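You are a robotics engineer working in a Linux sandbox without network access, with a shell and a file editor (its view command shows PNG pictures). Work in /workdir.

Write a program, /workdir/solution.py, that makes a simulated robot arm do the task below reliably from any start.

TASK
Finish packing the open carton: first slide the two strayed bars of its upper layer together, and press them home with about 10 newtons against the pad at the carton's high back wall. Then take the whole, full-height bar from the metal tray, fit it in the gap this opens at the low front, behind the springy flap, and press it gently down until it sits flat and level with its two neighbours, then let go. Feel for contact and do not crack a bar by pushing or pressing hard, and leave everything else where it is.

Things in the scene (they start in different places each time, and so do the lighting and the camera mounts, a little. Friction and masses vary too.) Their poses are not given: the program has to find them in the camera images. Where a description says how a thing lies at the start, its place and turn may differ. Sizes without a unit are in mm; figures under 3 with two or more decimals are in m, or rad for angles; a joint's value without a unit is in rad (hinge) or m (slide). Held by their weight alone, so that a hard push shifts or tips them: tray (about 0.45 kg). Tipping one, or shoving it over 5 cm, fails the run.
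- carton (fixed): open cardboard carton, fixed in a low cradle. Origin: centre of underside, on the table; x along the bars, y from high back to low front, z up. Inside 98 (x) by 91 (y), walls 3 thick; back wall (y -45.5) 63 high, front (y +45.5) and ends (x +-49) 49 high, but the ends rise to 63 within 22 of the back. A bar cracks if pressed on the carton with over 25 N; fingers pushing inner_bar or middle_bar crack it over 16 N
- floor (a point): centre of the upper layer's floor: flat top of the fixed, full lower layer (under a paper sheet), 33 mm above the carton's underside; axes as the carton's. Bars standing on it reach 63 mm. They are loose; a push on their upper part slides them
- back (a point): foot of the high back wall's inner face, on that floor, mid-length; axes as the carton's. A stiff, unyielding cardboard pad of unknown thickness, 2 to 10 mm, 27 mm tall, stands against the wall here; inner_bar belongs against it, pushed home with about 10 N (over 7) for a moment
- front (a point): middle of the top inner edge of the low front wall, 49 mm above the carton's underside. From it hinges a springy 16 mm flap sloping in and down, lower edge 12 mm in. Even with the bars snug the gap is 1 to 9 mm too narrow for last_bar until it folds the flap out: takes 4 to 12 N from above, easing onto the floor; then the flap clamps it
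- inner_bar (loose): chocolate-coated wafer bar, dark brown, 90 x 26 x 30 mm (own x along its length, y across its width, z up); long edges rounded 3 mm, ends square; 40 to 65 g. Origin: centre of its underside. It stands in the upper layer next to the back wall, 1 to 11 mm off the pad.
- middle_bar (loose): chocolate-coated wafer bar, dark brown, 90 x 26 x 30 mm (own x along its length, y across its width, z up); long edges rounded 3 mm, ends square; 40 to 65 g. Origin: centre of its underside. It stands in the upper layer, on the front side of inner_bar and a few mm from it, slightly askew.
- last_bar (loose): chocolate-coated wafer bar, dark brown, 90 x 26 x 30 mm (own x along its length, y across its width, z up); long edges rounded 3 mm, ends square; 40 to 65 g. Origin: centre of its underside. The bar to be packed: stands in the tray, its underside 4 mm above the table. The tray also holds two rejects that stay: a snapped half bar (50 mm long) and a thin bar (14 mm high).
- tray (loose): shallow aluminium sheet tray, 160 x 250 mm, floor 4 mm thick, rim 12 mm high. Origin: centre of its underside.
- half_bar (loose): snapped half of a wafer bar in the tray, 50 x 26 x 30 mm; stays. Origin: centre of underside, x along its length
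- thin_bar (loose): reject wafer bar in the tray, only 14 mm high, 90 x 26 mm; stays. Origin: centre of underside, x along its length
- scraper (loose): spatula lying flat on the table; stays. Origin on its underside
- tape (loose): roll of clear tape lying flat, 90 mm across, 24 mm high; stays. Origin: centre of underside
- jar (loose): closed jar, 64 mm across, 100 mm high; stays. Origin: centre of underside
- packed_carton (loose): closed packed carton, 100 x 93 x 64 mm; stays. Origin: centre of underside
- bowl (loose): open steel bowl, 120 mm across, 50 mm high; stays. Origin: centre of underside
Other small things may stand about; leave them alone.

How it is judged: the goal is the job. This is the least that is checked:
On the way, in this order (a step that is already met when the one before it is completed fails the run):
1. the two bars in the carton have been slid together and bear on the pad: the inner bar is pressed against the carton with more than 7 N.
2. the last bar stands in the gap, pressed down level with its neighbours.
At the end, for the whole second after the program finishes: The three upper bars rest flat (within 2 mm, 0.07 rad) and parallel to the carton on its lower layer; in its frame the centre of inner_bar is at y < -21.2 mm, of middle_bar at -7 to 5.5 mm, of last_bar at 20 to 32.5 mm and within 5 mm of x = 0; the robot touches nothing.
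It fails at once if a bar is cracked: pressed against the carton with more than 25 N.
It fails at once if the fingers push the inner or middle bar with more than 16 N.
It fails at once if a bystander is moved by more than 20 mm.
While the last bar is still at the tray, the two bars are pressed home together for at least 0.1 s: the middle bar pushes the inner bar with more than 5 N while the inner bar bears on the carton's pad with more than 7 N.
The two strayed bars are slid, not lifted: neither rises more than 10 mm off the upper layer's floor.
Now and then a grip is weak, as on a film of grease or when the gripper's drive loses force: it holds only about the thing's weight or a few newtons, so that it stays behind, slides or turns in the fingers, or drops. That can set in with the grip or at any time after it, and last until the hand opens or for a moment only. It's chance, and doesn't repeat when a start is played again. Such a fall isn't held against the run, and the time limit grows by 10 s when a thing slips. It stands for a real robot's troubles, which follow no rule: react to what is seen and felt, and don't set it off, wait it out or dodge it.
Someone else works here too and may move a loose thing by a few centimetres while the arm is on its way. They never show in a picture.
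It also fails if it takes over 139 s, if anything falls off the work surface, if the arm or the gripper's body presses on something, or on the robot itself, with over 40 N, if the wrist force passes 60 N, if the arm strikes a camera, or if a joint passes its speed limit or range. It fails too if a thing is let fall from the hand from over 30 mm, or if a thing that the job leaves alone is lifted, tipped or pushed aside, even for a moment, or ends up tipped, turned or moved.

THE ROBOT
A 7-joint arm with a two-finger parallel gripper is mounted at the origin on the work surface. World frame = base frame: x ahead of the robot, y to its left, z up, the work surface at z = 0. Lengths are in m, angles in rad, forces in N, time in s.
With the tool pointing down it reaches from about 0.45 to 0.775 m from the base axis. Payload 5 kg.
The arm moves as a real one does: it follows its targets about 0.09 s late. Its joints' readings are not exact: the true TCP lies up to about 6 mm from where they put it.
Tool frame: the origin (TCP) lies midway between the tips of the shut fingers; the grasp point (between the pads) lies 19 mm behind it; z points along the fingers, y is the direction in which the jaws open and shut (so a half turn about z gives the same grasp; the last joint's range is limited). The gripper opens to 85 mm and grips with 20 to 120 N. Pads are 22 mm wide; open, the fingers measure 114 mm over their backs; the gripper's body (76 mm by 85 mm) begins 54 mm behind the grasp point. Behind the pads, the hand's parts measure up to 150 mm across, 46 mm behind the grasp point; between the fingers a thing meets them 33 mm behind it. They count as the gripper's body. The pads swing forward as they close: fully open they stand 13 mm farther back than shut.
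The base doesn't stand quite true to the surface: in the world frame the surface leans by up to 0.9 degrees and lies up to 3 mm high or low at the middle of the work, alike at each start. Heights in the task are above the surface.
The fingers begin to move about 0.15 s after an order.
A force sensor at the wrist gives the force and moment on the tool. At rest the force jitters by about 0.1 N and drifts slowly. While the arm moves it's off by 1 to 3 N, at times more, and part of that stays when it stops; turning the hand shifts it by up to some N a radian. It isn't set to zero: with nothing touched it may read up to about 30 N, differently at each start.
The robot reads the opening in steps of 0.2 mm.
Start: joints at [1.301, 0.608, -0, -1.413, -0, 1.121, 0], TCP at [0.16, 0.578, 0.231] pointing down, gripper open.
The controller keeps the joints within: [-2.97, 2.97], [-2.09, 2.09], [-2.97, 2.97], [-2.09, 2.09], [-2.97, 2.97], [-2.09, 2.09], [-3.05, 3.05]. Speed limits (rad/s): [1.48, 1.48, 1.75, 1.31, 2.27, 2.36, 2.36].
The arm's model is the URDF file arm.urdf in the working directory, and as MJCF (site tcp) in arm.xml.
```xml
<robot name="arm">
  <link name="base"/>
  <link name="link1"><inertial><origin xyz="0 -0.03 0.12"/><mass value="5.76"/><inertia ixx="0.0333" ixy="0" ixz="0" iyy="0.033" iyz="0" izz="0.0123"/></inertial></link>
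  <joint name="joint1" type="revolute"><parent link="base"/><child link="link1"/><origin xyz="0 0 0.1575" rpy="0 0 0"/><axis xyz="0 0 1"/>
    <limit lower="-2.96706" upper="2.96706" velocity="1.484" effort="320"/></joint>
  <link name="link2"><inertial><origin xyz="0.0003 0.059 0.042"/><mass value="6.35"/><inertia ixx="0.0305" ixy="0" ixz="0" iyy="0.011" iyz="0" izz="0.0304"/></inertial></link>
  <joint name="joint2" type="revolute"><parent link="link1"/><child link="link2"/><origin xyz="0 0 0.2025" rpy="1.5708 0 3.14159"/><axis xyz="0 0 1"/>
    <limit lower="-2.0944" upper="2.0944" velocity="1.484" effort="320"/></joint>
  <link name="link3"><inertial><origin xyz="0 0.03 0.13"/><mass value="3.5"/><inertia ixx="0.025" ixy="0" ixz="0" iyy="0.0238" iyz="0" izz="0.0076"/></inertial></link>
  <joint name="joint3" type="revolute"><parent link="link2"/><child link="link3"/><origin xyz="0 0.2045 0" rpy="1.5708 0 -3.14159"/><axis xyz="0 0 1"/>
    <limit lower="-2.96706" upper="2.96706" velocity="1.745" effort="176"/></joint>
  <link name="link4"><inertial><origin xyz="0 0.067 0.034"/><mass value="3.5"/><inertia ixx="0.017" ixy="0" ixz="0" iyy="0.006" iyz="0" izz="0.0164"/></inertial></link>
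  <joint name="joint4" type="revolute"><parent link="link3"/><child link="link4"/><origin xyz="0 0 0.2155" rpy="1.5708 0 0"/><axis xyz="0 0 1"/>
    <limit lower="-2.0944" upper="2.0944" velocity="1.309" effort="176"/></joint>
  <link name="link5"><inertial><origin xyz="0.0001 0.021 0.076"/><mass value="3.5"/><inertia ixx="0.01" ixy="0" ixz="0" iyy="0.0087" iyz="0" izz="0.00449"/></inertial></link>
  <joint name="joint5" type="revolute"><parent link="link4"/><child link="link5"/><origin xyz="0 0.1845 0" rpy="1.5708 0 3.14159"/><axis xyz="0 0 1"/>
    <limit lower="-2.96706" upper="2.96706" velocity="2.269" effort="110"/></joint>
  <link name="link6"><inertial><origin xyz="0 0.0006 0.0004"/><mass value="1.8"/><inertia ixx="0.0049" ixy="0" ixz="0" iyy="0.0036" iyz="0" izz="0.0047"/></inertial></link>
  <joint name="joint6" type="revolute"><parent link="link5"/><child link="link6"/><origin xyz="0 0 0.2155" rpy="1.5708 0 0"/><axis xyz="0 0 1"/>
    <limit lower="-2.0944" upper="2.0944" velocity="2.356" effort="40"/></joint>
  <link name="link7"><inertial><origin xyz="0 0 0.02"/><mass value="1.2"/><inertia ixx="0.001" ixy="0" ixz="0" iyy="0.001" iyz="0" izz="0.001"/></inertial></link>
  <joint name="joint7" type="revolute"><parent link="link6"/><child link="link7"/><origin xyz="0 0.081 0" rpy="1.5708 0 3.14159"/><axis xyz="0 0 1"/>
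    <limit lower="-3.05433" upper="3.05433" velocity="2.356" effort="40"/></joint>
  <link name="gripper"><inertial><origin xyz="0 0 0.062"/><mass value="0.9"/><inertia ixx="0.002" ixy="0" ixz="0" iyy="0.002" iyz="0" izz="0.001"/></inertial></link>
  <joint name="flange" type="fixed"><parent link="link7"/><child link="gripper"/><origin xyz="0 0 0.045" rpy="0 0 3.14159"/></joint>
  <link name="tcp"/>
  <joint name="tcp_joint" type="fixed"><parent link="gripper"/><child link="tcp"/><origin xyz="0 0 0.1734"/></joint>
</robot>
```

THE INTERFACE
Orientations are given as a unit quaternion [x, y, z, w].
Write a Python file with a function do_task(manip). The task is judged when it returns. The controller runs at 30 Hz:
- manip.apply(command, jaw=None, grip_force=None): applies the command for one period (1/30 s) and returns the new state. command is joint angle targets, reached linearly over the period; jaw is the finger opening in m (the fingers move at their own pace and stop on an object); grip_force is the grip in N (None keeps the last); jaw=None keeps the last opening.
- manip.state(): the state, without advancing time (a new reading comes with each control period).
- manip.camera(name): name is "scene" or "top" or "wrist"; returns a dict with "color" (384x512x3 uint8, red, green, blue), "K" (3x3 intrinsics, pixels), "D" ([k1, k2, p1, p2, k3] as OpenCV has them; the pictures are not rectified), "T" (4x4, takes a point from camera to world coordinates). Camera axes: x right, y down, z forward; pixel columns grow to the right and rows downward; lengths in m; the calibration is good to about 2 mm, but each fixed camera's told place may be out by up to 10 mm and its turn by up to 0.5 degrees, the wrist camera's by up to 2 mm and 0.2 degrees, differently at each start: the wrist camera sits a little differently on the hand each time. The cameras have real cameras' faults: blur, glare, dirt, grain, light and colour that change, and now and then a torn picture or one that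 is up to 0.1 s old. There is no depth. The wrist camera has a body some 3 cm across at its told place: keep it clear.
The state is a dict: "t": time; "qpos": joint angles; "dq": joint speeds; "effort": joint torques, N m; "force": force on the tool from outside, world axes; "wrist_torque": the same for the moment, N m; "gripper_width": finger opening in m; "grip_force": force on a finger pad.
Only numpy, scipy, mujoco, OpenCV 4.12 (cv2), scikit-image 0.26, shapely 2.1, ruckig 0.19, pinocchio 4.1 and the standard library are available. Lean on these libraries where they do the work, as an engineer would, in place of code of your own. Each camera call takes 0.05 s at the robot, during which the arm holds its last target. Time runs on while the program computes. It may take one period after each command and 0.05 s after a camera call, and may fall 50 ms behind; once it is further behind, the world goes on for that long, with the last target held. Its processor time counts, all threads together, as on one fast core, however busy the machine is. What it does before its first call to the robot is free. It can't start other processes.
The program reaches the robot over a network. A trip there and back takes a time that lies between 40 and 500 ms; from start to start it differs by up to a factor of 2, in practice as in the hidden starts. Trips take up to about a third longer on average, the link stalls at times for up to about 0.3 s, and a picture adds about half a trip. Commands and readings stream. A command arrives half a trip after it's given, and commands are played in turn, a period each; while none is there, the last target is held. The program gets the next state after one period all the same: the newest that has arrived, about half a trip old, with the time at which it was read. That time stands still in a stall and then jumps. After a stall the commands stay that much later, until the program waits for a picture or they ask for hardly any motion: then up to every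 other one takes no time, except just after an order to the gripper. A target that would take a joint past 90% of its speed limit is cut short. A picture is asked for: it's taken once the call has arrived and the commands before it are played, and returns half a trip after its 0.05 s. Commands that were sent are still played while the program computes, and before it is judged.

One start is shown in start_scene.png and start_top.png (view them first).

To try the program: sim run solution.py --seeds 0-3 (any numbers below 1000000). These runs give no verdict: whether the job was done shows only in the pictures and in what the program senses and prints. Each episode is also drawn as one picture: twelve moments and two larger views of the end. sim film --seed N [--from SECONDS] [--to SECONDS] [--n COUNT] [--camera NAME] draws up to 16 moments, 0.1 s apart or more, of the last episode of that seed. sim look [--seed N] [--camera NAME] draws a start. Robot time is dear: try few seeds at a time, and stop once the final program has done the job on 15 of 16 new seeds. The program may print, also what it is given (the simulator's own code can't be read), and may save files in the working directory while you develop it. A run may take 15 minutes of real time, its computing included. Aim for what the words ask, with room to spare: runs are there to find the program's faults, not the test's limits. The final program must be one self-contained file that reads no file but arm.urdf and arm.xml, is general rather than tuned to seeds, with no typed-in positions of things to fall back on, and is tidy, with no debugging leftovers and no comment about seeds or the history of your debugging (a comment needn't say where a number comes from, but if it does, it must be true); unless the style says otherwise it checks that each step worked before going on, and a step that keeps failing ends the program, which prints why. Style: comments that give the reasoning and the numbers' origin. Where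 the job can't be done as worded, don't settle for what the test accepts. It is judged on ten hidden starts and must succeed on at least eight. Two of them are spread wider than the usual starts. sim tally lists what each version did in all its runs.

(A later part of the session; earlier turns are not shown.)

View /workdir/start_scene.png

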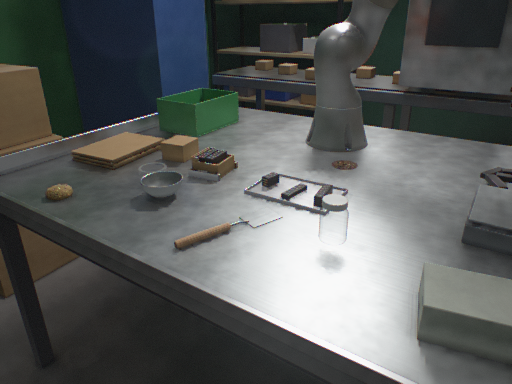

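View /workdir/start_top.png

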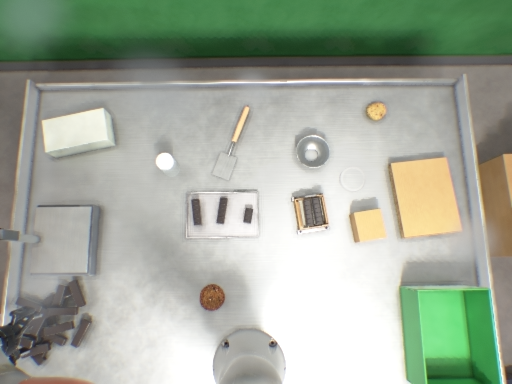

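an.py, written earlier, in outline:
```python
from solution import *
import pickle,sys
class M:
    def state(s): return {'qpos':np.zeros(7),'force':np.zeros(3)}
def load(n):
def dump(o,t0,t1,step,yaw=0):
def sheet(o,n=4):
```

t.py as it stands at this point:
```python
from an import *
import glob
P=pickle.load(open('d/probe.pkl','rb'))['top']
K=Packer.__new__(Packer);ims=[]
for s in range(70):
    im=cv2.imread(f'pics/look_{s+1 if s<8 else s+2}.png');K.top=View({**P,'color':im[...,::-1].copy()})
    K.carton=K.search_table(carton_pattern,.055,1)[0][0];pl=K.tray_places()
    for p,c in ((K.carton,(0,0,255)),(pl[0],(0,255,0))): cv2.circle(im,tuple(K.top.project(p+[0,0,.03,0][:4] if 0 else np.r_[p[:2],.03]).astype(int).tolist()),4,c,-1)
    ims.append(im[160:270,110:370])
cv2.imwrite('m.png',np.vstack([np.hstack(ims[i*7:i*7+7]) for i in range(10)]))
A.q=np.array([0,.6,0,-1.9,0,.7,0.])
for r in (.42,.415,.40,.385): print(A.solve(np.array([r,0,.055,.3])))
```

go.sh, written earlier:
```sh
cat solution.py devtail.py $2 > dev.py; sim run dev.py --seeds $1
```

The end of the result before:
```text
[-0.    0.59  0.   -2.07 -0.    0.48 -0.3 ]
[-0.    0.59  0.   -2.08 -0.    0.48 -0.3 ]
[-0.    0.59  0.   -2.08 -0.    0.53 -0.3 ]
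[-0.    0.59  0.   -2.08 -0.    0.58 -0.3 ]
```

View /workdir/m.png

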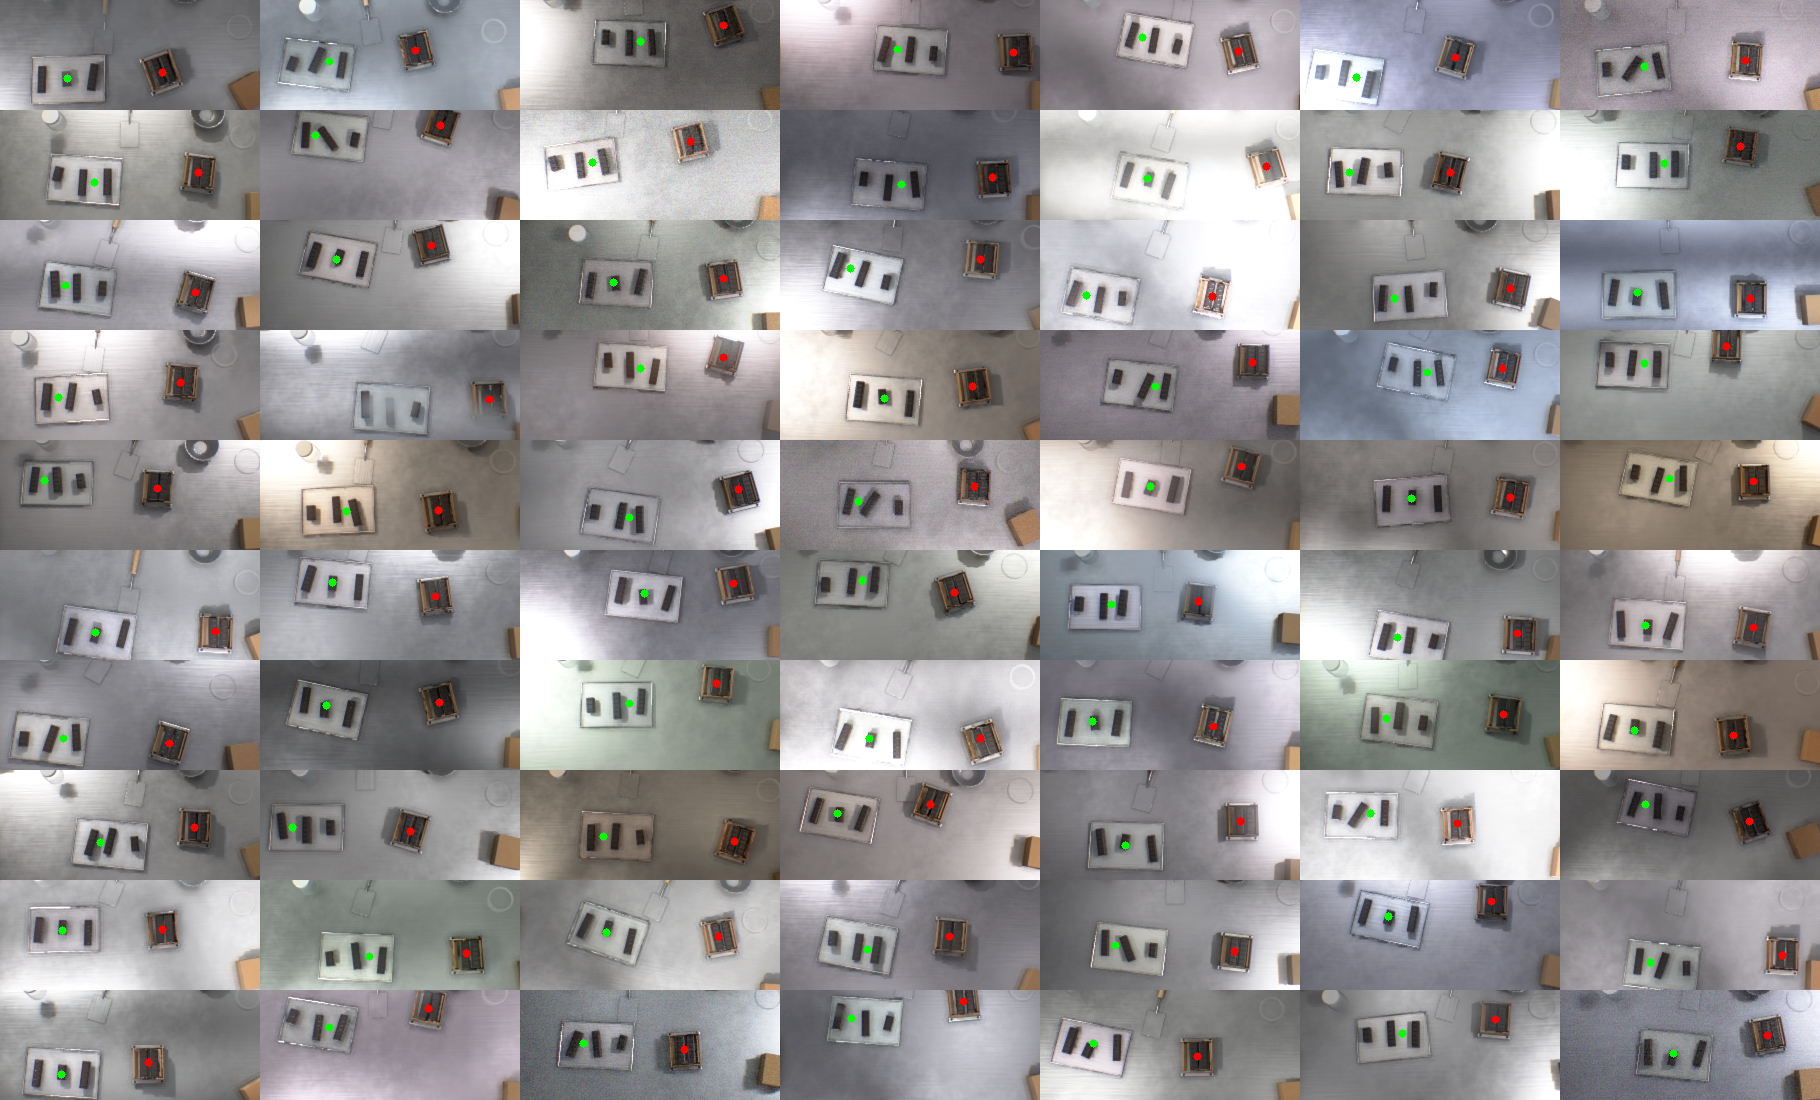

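```bash
cd /workdir; cat > t.py <<'E'
from an import *
K=Packer.__new__(Packer);K.top=View(load('004bd916')['shots'][0][2])
K.carton=K.search_table(carton_pattern,.055,1)[0][0];print(K.search_table(bar_pattern,.025,7));print(K.tray_places())
E
python t.py; sh go.sh 18; sh go.sh 22
```

```bash
cd /workdir; sed -n '/^class Packer/,$p' solution.py
```

```text
[(array([ 0.44,  0.12,  0.  , -0.13]), 0.28333044052124023), (array([ 0.79,  0.03,  0.  , -0.65]), 0.2228684425354004), (array([ 0.75,  0.04,  0.  , -0.65]), 0.22109460830688477), (array([ 0.4 , -0.58,  0.  , -1.57]), 0.21926403045654297), (array([ 0.33,  0.52,  0.  , -0.65]), 0.17788267135620117), (array([ 0.48, -0.31,  0.  ,  0.79]), 0.16306257247924805), (array([0.39, 0.11, 0.  , 0.52]), 0.1623392105102539)]
[array([ 0.41,  0.11,  0.  , -1.35]), array([ 0.79,  0.03,  0.  , -0.65]), array([ 0.75,  0.04,  0.  , -0.65]), array([ 0.4 , -0.58,  0.  , -1.57])]
seed 18: ran (94.92 s, 2.42 s of it while the program computed)
  peaks (forces smoothed over 0.04 s; joint_speed as a share of its limit): {'wrist_N': 13.02, 'joint_speed': 0.43}
  printed:
       8.9 s  carton at x 0.426, y -0.111, turned -11.2 degrees; 77% of its rim seen
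    0.0015844263052469769 0.313034325838089 0.21668025851249695 0.15477114915847778 0.8762886597938144
      18.1 s  front wall felt -0.9 mm from where it was seen
      29.3 s  bars pressed home with 11.1 N; middle bar's face at y = 11.4 mm
      bar [400. 282.  -7.  -7.] 0.41 0.82 thin 9.3 0.35 0.71
      bar [419. 369.  12. -16.] 0.32 0.65 thin 6.7 0.28 0.62
      bar [418. 367.  11. -17.] 0.52 0.95 thin 24.1 0.46 0.85
       half 0.47
      47.4 s    hand [ 2.  -1.  -1.1] 0.5 0.38 0.71 w 25.9
      53.5 s    hand [ 2.  -0.8 -0.9] 0.2 0.36 0.69 w 24.5
      76.3 s  bar lowered until its top is at 73.6 mm
      90.5 s  pressed with 12.6 N, -0.5 mm from level
      91.9 s  the carton is packed
    d/r_45f04b91.pkl
seed 18 drawn, picture: /workdir/pics/film_23_18.png
1 run
seed 22: ran (102.4 s, 2.68 s of it while the program computed)
  peaks (forces smoothed over 0.04 s; joint_speed as a share of its limit): {'wrist_N': 10.68, 'joint_speed': 0.44}
  printed:
       9.6 s  carton at x 0.467, y -0.291, turned 0.8 degrees; 90% of its rim seen
    -0.0022274826586108237 0.3802925646305084 0.2306317687034607 0.30395349860191345 0.9381443298969072
      16.4 s  front wall felt +1.0 mm from where it was seen
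      27.6 s  bars pressed home with 10.7 N; middle bar's face at y = 12.5 mm
      bar [434.  40. -11.   2.] 0.37 0.87 thin 5.3 0.51 0.99
      bar [457. 122.   6.   2.] 0.36 0.63 thin 13.3 0.45 0.79
      bar [415. 116.  -3.   8.] 0.19 0.52 thin 10.7 0.26 0.56
      bar [453. 120.   5.   2.] 0.60 1.00 thin 4.5 0.38 0.79
       half 0.5
      46.9 s  the bar has slipped from the fingers
      bar [453. 118.   5.   2.] 0.60 1.00 thin 4.7 0.46 0.97
    toppled Fit(pose=array([0.45294596, 0.11590456, 0.00945973, 0.03669842]), score=0.498947411775589, share=0.8409090909090909)
       half 0.5
      58.0 s    hand [ 0.2 -2.1 -0.4] 1.0 0.43 0.80 w 25.2
      63.1 s    hand [ 0.4 -1.9  0.4] 0.7 0.42 0.74 w 25.2
      84.3 s  bar lowered until its top is at 73.6 mm
      98.0 s  pressed with 10.0 N, -0.4 mm from level
      99.4 s  the carton is packed
    d/r_004bd916.pkl
seed 22 drawn, picture: /workdir/pics/film_24_22.png
1 run
```

```text
class Packer:
    def __init__(self, manip):
        self.arm = Arm(manip)
        self.top = View(manip.camera("top"))
        self.carton = None      # its pose; the height is corrected by touch
        self.face = None        # y of the middle bar's front face in the carton, by touch
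        self.tray_z = None      # height of the tray's floor, as seen under the bar
        self.dropped = False    # whether the last bar has slipped at some time

    def say(self, text):
        print(f"{self.arm.state['t']:6.1f} s  {text}")

    def in_carton(self, x, y, z):
        """The hand's pose at a point of the carton, with the jaws across the bars."""
        return outward(offset(self.carton, x, y, z))

    def search_table(self, pattern, height, count):
        """Search the top picture over the table ahead of the robot."""
        return search(self.top, pattern, height, (0.58, 0.0), (0.28, 0.58), count)

    def find_carton(self):
        """Visit the top camera's candidates until the wrist camera confirms one."""
        arm = self.arm
        for rough, _ in self.search_table(carton_pattern, 55 * MM, 3):
            hand = offset(outward(at_height(rough, TRAVEL_Z)), x=-30 * MM)
            arm.move(at_height(arm.pose, max(arm.pose[2], TRAVEL_Z)))
            for _ in range(2):   # a picture may be torn
                if self.measure_carton(arm.look(hand), rough):
                    return
        raise Failed("the carton was not found")

    def measure_carton(self, view, rough):
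        # The pattern is nearly square, so the stepped rim decides which side is the front.
        def best_turn(views, pose, turns):
            fits = [fit(views, carton_outline, pose + [0, 0, 0, turn], WIDE) for turn in turns]
            return sorted(fits, key=lambda f: -f.score)

        found = search(view, carton_pattern, 55 * MM, rough[:2], (0.09, 0.09), 1)
        if not found:
            return False
        first = best_turn([view], found[0][0], np.arange(4) * np.pi / 2)[0]
        if first.share < 0.45:
            return False
        # The camera sits 13 mm to the left of the TCP; these views are 35 mm to either side.
        hand = outward(at_height(first.pose, 0.115))
        views = [self.arm.look(offset(hand, -35 * MM, y * MM)) for y in (22, -48)]
        best, second = best_turn(views + [view], first.pose, np.arange(4) * np.pi / 2)[:2]
        if best.share < 0.55 or best.score < 1.1 * second.score:   # a closed box fits every way round
            return False
        best = fit(views, carton_outline, best.pose, NEAR)
        self.say(f"carton at x {best.pose[0]:.3f}, y {best.pose[1]:.3f}, "
                 f"turned {np.degrees(best.pose[3]):.1f} degrees; {best.share:.0%} of its rim seen")
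        print(best.pose[2], best.score, second.score, found[0][1], first.share) #DEV
        self.carton = best.pose
        return abs(best.pose[2]) < 15 * MM   # the surface's lean and the readings' error together

    def feel_height(self):
        """Touch the front wall's top, which is fixed and cannot crack, with the shut fingers."""
        arm = self.arm
        arm.set_jaw(0.0)
        # At y = 50 the tips cover the wall (45.5..48.5) but hardly the flap.
        arm.move(self.in_carton(0, 50 * MM, LEVEL + 12 * MM))
        if not arm.await_jaw(-MM, 2 * MM):
            raise Failed("the fingers do not shut")
        arm.move(self.in_carton(0, 50 * MM, WALL_TOP + 4 * MM), speed=0.05)
        zero = arm.settle()
        if not arm.feel(DOWN, 10 * MM, zero, stop=2.5, limit=22, stiffness=STIFF_DOWN):
            raise Failed("the carton's front wall is not where it was seen")
        error = arm.position()[2] - (self.carton[2] + WALL_TOP)
        self.carton[2] += error
        self.say(f"front wall felt {error / MM:+.1f} mm from where it was seen")

    def push_home(self):
        """Slide both bars back with the flat of a finger, low down so that they do not tip."""
        arm = self.arm
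        back = rot_z(self.carton[3]) @ [0, -1, 0]
        height = WALL_TOP + 3 * MM
        arm.move(self.in_carton(0, 50 * MM, height))
        # They slide freely until 6 mm (twice the camera's error) short of the thickest pad.
        arm.move(self.in_carton(0, SNUG_FACE[1] + 6 * MM + FINGER, height), speed=0.02)
        zero = arm.settle()
        if not arm.feel(back, 20 * MM, zero, stop=9.5, limit=11.5, stiffness=STIFF_SIDE):
            raise Failed("the bars meet no pad")
        arm.wait(0.9)   # half a second for the readings to catch up, the rest is the hold
        pressed = np.mean(arm.forces, 0)
        self.face = to_local(self.carton, arm.position())[1] - FINGER
        arm.move(arm.pose - np.r_[3 * MM * back, 0], speed=0.01)
        force = (arm.settle() - pressed) @ back
        self.say(f"bars pressed home with {force:.1f} N; middle bar's face at y = {self.face / MM:.1f} mm")
        if force < 8 or not SNUG_FACE[0] - 5 * MM < self.face < SNUG_FACE[1] + 5 * MM:
            raise Failed("the bars are not home")
        arm.move(at_height(arm.pose, 0.09))

    def tray_places(self):
        """Where the top camera saw bars. The tray has three, so company counts for a match."""
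        seen = [(pose, score) for pose, score in self.search_table(bar_pattern, 25 * MM, 7)
                if np.linalg.norm(pose[:2] - self.carton[:2]) > 0.1]
        places = []
        for pose, score in seen:
            # The tray is 250 mm long; nearer than 55 mm it would be the same thing twice.
            company = [(p, s) for p, s in seen if 0.055 < np.linalg.norm(p[:2] - pose[:2]) < 0.21]
            if company and company[0][1] > score / 2:
                other, bonus = company[0]
                dx, dy = (pose - other)[:2]   # between them, turned so that they show side by side
                pose, score = np.r_[(pose[:3] + other[:3]) / 2, np.arctan2(-dx, dy)], score + bonus / 2
            if all(np.linalg.norm(pose[:2] - p[:2]) > 0.03 for p, _ in places):
                places.append((pose, score))
        return [pose for pose, _ in sorted(places, key=lambda place: -place[1])[:4]]

    def survey(self, place):
        """The long bars around a place, seen from two sides; the likeliest full one first."""
        arm = self.arm
        hand = outward(at_height(place, TRAVEL_Z))
        arm.move(at_height(arm.pose, max(arm.pose[2], 0.12)))
        side = np.sign(to_local(hand, arm.pose[:3])[1]) or 1
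        views = [arm.look(offset(hand, -30 * MM, (y - 13) * MM)) for y in (45 * side, -45 * side)]
        floor = self.carton[2] + TRAY_FLOOR
        bars = []
        for view in views:
            for rough, darkness in search(view, bar_pattern, floor + 20 * MM, place[:2], (0.15, 0.2), 4):
                known = any(np.linalg.norm(rough[:2] - pose[:2]) < 25 * MM for _, pose in bars)
                if known or darkness < 0.25 or np.linalg.norm(rough[:2] - self.carton[:2]) < 60 * MM:
                    continue
                full, best, top = fit_bar(views, at_height(rough, floor))
                # The hand goes low over what passes here. Bars score over 0.3, other things' edges
                # under 0.25; the highest a bar can be is with one end on another.
                if best.score > 0.27 and best.share > 0.55 and top < floor + BAR_H + 18 * MM:
                    # The thin bar loses 16 mm of rank by its height, the half bar about 10 by its outline.
                    rank = top + 30 * MM * best.share
                    bars.append((rank, at_height(full.pose, max(top - BAR_H, floor - 2 * MM))))
        return [pose for _, pose in sorted(bars, key=lambda bar: -bar[0])]

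    def aim(self, bar):
        """Measure a bar from just above, last thing before the grasp: it may have been moved.

        From here the thin bar looks a tenth shorter. Returns None unless it is the full one.
        """
        arm, bar = self.arm, outward(bar)
        # 38 mm back, the camera is over the bar, and the outline is that of its top alone.
        hand = offset(bar, -38 * MM, 0, BAR_H + 14 * MM)
        if np.linalg.norm(hand[:2] - arm.pose[:2]) > 50 * MM and arm.pose[2] < hand[2] + 20 * MM:
            arm.move(at_height(arm.pose, hand[2] + 20 * MM))
        for _ in range(2):   # a picture may be torn
            view = arm.look(hand)
            full, _, top = fit_bar([view], bar)
            if self.dropped:
                toppled = fit([view], TOPPLED_BAR, full.pose, WIDE)
                print('toppled', toppled) #DEV
                if toppled.share > 0.85 and toppled.score > full.score and toppled.pose[2] > self.carton[2] - 4 * MM:
                    arm.move(at_height(arm.pose, 0.12))
                    raise Failed("the bar has fallen on its side, and cannot be stood up from above")
            half = max(fit([view], HALF_BAR, offset(full.pose, x * MM), WIDE).score for x in (-20, 20))
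            print('   half',round(half,2)) #DEV
            if half > 1.2 * full.score:
                continue
            # Midway between a full bar on the table (30 mm) and the thin one in the tray (18 mm),
            # and 2 mm up, as the tray is the usual place.
            if full.share > 0.75 and min(top, full.pose[2] + BAR_H) - self.carton[2] > 26 * MM:
                return full.pose
        return None

    def find_bar(self, places):
        """The full bar's pose, with the open fingers just above it."""
        self.arm.set_jaw(JAW_READY)
        for place in places:
            for _ in range(2):   # the second time finds a bar that was moved meanwhile
                if self.arm.state["t"] > LAST_START:
                    raise Failed("there is no time left to fetch the bar")
                bars = self.survey(place)
                for bar in bars[:2]:
                    aimed = self.aim(bar)
                    if aimed is not None:
                        return aimed
                if not bars:
                    break
        raise Failed("the full bar was not found")

    def grasp(self, bar):
        """Pinch the bar's top and lift it."""
        arm = self.arm
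        # With the jaws ready, the fingers' backs are 35 mm to either side.
        fingers = to_local(self.carton, to_world(bar, [(0, -35 * MM, 0), (0, 35 * MM, 0)]))
        if (np.abs(fingers[:, :2]) < 55 * MM).all(1).any() and bar[2] < self.carton[2] + BAR_H:
            raise Failed("the bar has fallen too close to the carton to be picked up")
        arm.move(offset(bar, z=BAR_H + 8 * MM))
        arm.move(offset(bar, z=BAR_H + 1 * MM), speed=0.05)
        # Feel past its top (the open tips are about 3 mm behind the TCP), in case it has been moved.
        if arm.feel(DOWN, 7 * MM, arm.settle(), stop=4, limit=36, stiffness=STIFF_DOWN):
            raise Blocked
        arm.move(offset(bar, z=BAR_H - PINCH), speed=0.05)
        # The pads swing down as they shut; at full speed they would knock the bar on the tray.
        for width in np.arange(JAW_READY, BAR_W - 4 * MM, -30 * MM * DT):
            arm.set_jaw(width)
        arm.set_jaw(0.0)
        if not arm.await_jaw(-MM, BAR_H + 3 * MM) or arm.state["gripper_width"] < BAR_W - 3 * MM:
            raise Slipped
        if arm.state["gripper_width"] > BAR_W + 1.5 * MM and arm.state["grip_force"] > GRIP / 2:
            self.let_go(JAW_READY)
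            arm.move(offset(bar, z=BAR_H + 30 * MM))
            raise Failed("the bar is too wide in the fingers: it is not upright")
        arm.holding = True
        # 8 mm over the other bars and no higher: the lower a slipping bar falls, the less it tumbles.
        arm.move(at_height(arm.pose, max(arm.pose[2] + 15 * MM, self.tray_z + 2 * BAR_H - PINCH + 8 * MM)), speed=0.1)

    def check_hold(self):
        """See that the bar has not slid or turned in the fingers; a turn lifts or lowers its end."""
        intended = offset(self.arm.pose, z=PINCH - BAR_H)
        for _ in range(2):
            seen = fit([self.arm.look()], HELD_BAR, intended, NEAR)
            along, _, up = to_local(intended, seen.pose[:3])
            self.say(f"  hand {(to_local(intended, seen.pose[:3])*1e3).round(1)} {(seen.pose[3]-intended[3])*57.3:.1f} {seen.score:.2f} {seen.share:.2f} w {self.arm.state['gripper_width']*1e3:.1f}") #DEV
            # The carton leaves 4 mm at each end; this fit's height is good to about 4 mm.
            if seen.share > 0.45 and abs(along) < 3 * MM and abs(up) < 6 * MM:
                return
        raise Askew

    def put_down(self, spot):
        """Set the held bar down by feel, to take hold of it afresh."""
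        arm = self.arm
        if np.linalg.norm(arm.pose[:2] - spot[:2]) > 10 * MM:
            arm.move(at_height(arm.pose, max(arm.pose[2], self.carton[2] + CARRY_Z)), speed=0.05)
            arm.move(at_height(spot, arm.pose[2]), speed=0.1)
        # It can have slid down by less than the pinch's depth; the last 3 mm it may fall.
        arm.move(offset(spot, z=BAR_H), speed=0.05)
        arm.feel(DOWN, PINCH - 3 * MM, arm.settle(), stop=2, limit=25, stiffness=STIFF_DOWN)
        self.let_go(JAW_READY)

    def let_go(self, width):
        self.arm.holding = False
        self.arm.set_jaw(width)
        if not self.arm.await_jaw(width - 4 * MM, width + 4 * MM):
            raise Failed("the fingers do not open")

    def insert(self):
        """Carry the bar to the gap, lower it in and let go. Returns the height of its top."""
        arm = self.arm
        # Stopping short of the carton gives a plain background for a last look at the hold.
        before = within_reach(self.in_carton(0, 95 * MM, CARRY_Z))
        if to_local(self.carton, arm.pose[:3])[1] < 95 * MM:   # the way may lead over the carton
            arm.move(at_height(arm.pose, max(arm.pose[2], before[2])), speed=0.1)
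        arm.move(at_height(before, arm.pose[2]), speed=0.1)
        arm.move(before, speed=0.1)
        self.check_hold()
        # 1.2 mm off its neighbour; the thickest pad leaves 3 mm of play.
        arm.move(self.in_carton(0, self.face + BAR_W / 2 + 1.2 * MM, CARRY_Z), speed=0.1)
        arm.move(offset(arm.pose, z=-1.5 * MM))
        zero = arm.settle()
        # Slowly while its underside passes the neighbour's top and then the walls' (rigid if it
        # were misplaced), faster in between, until the fingertips are 1 mm above the neighbour.
        below_tips = BAR_H - PINCH
        for tips, stiffness in ((LEVEL - 2 * MM + below_tips, STIFF_DOWN),
                                (WALL_TOP + 4 * MM + below_tips, STIFF_FLAP),
                                (LEVEL + 1 * MM, STIFF_DOWN)):
            if arm.feel(DOWN, arm.pose[2] - self.carton[2] - tips, zero, 2.5, 22, stiffness):
                break
        top = arm.position()[2] + PINCH - self.carton[2]
        self.say(f"bar lowered until its top is at {top / MM:.1f} mm")
        if top - BAR_H > WALL_TOP - 1 * MM:
            raise Askew
        self.let_go(36 * MM)
        return top

    def press(self, top):
        """Press the bar past the flap with the shut fingertips, until it is felt on the floor.

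        top is the highest its top can be. Returns how far above level the fingers stopped.
        """
        arm = self.arm
        y = self.face + BAR_W / 2
        arm.move(self.in_carton(0, y, top + 8 * MM))
        arm.set_jaw(0.0)
        if not arm.await_jaw(-MM, 2 * MM):
            raise Failed("the fingers do not shut")
        arm.move(self.in_carton(0, y, top + 3 * MM))
        zero = arm.settle()

        def down_to(z, stop, limit, stiffness):
            way = arm.pose[2] - self.carton[2] - z
            return way > 0 and arm.feel(DOWN, way, zero, stop, limit, stiffness)

        def force():
            return (np.mean(arm.forces, 0) - zero)[2]

        # A fallen bar may lie on a wall. Once it is between the walls there is only the flap,
        # which takes at most 12 N, until the floor: that shows as a further rise of 6 N.
        on_wall = top > WALL_TOP + BAR_H - 1 * MM and down_to(WALL_TOP + BAR_H - 2 * MM, 8, 18, STIFF_DOWN)
        if not on_wall and not down_to(LEVEL + 1.5 * MM, 15, 19, STIFF_FLAP):
            seated = np.clip(force() + 6, 8, 15)
            down_to(LEVEL - 2.5 * MM, seated, max(seated + 2, 13), STIFF_DOWN)
        arm.wait(0.7)
        proud = arm.position()[2] - self.carton[2] - LEVEL
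        self.say(f"pressed with {force():.1f} N, {proud / MM:+.1f} mm from level")
        arm.move(at_height(arm.pose, 0.12))
        return proud

    def pack_bar(self):
        """Fetch, insert and press the bar, and fetch it again from wherever it slips to."""
        arm = self.arm
        places = self.tray_places()
        bar = first = self.find_bar(places)
        self.tray_z = first[2]
        slot = self.in_carton(0, self.face + BAR_W / 2, 0)
        for _ in range(4):
            top = None
            try:
                try:
                    self.grasp(bar)
                    self.check_hold()
                    top = self.insert()
                except Askew:
                    self.say("the bar is not held straight: setting it down")
                    self.put_down(first)
                    bar = first
            except Blocked:
                self.say("something is in the fingers' way: looking again")
            except Slipped:
                self.say("the bar has slipped from the fingers")
                self.dropped = True
                if np.linalg.norm(arm.position()[:2] - slot[:2]) < 20 * MM:
                    top = arm.position()[2] + PINCH - self.carton[2]   # it can only have sunk
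            spot = np.r_[arm.position(), arm.pose[3]]
            if top is not None:
                proud = self.press(top)
                if abs(proud) < 1.5 * MM:
                    return
                if proud > 0:
                    # Something holds it up; it can be taken again if it stands out enough.
                    if proud < PINCH + 1 * MM:
                        raise Failed("the bar has jammed in the gap")
                    arm.set_jaw(JAW_READY)
                    bar = offset(slot, z=LEVEL + proud - BAR_H)
                    continue
            arm.set_jaw(JAW_READY)
            arm.move(at_height(arm.pose, arm.pose[2] + 25 * MM))
            bar = self.aim(bar) if np.linalg.norm(spot[:2] - bar[:2]) < 15 * MM else None
            if bar is None:
                bar = self.find_bar([spot] + places)
        raise Failed("the bar could not be held")

    def run(self):
        self.find_carton()
        self.feel_height()
        self.push_home()
        self.pack_bar()
        self.arm.settle()
        self.say("the carton is packed")
        self.arm.look(offset(self.in_carton(0, 0.015, 0.11), -38 * MM)) #DEV


def do_task(manip):
    try:
        Packer(manip).run()
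    except Failed as why:
        print(f"Stopped: {why}.")
```

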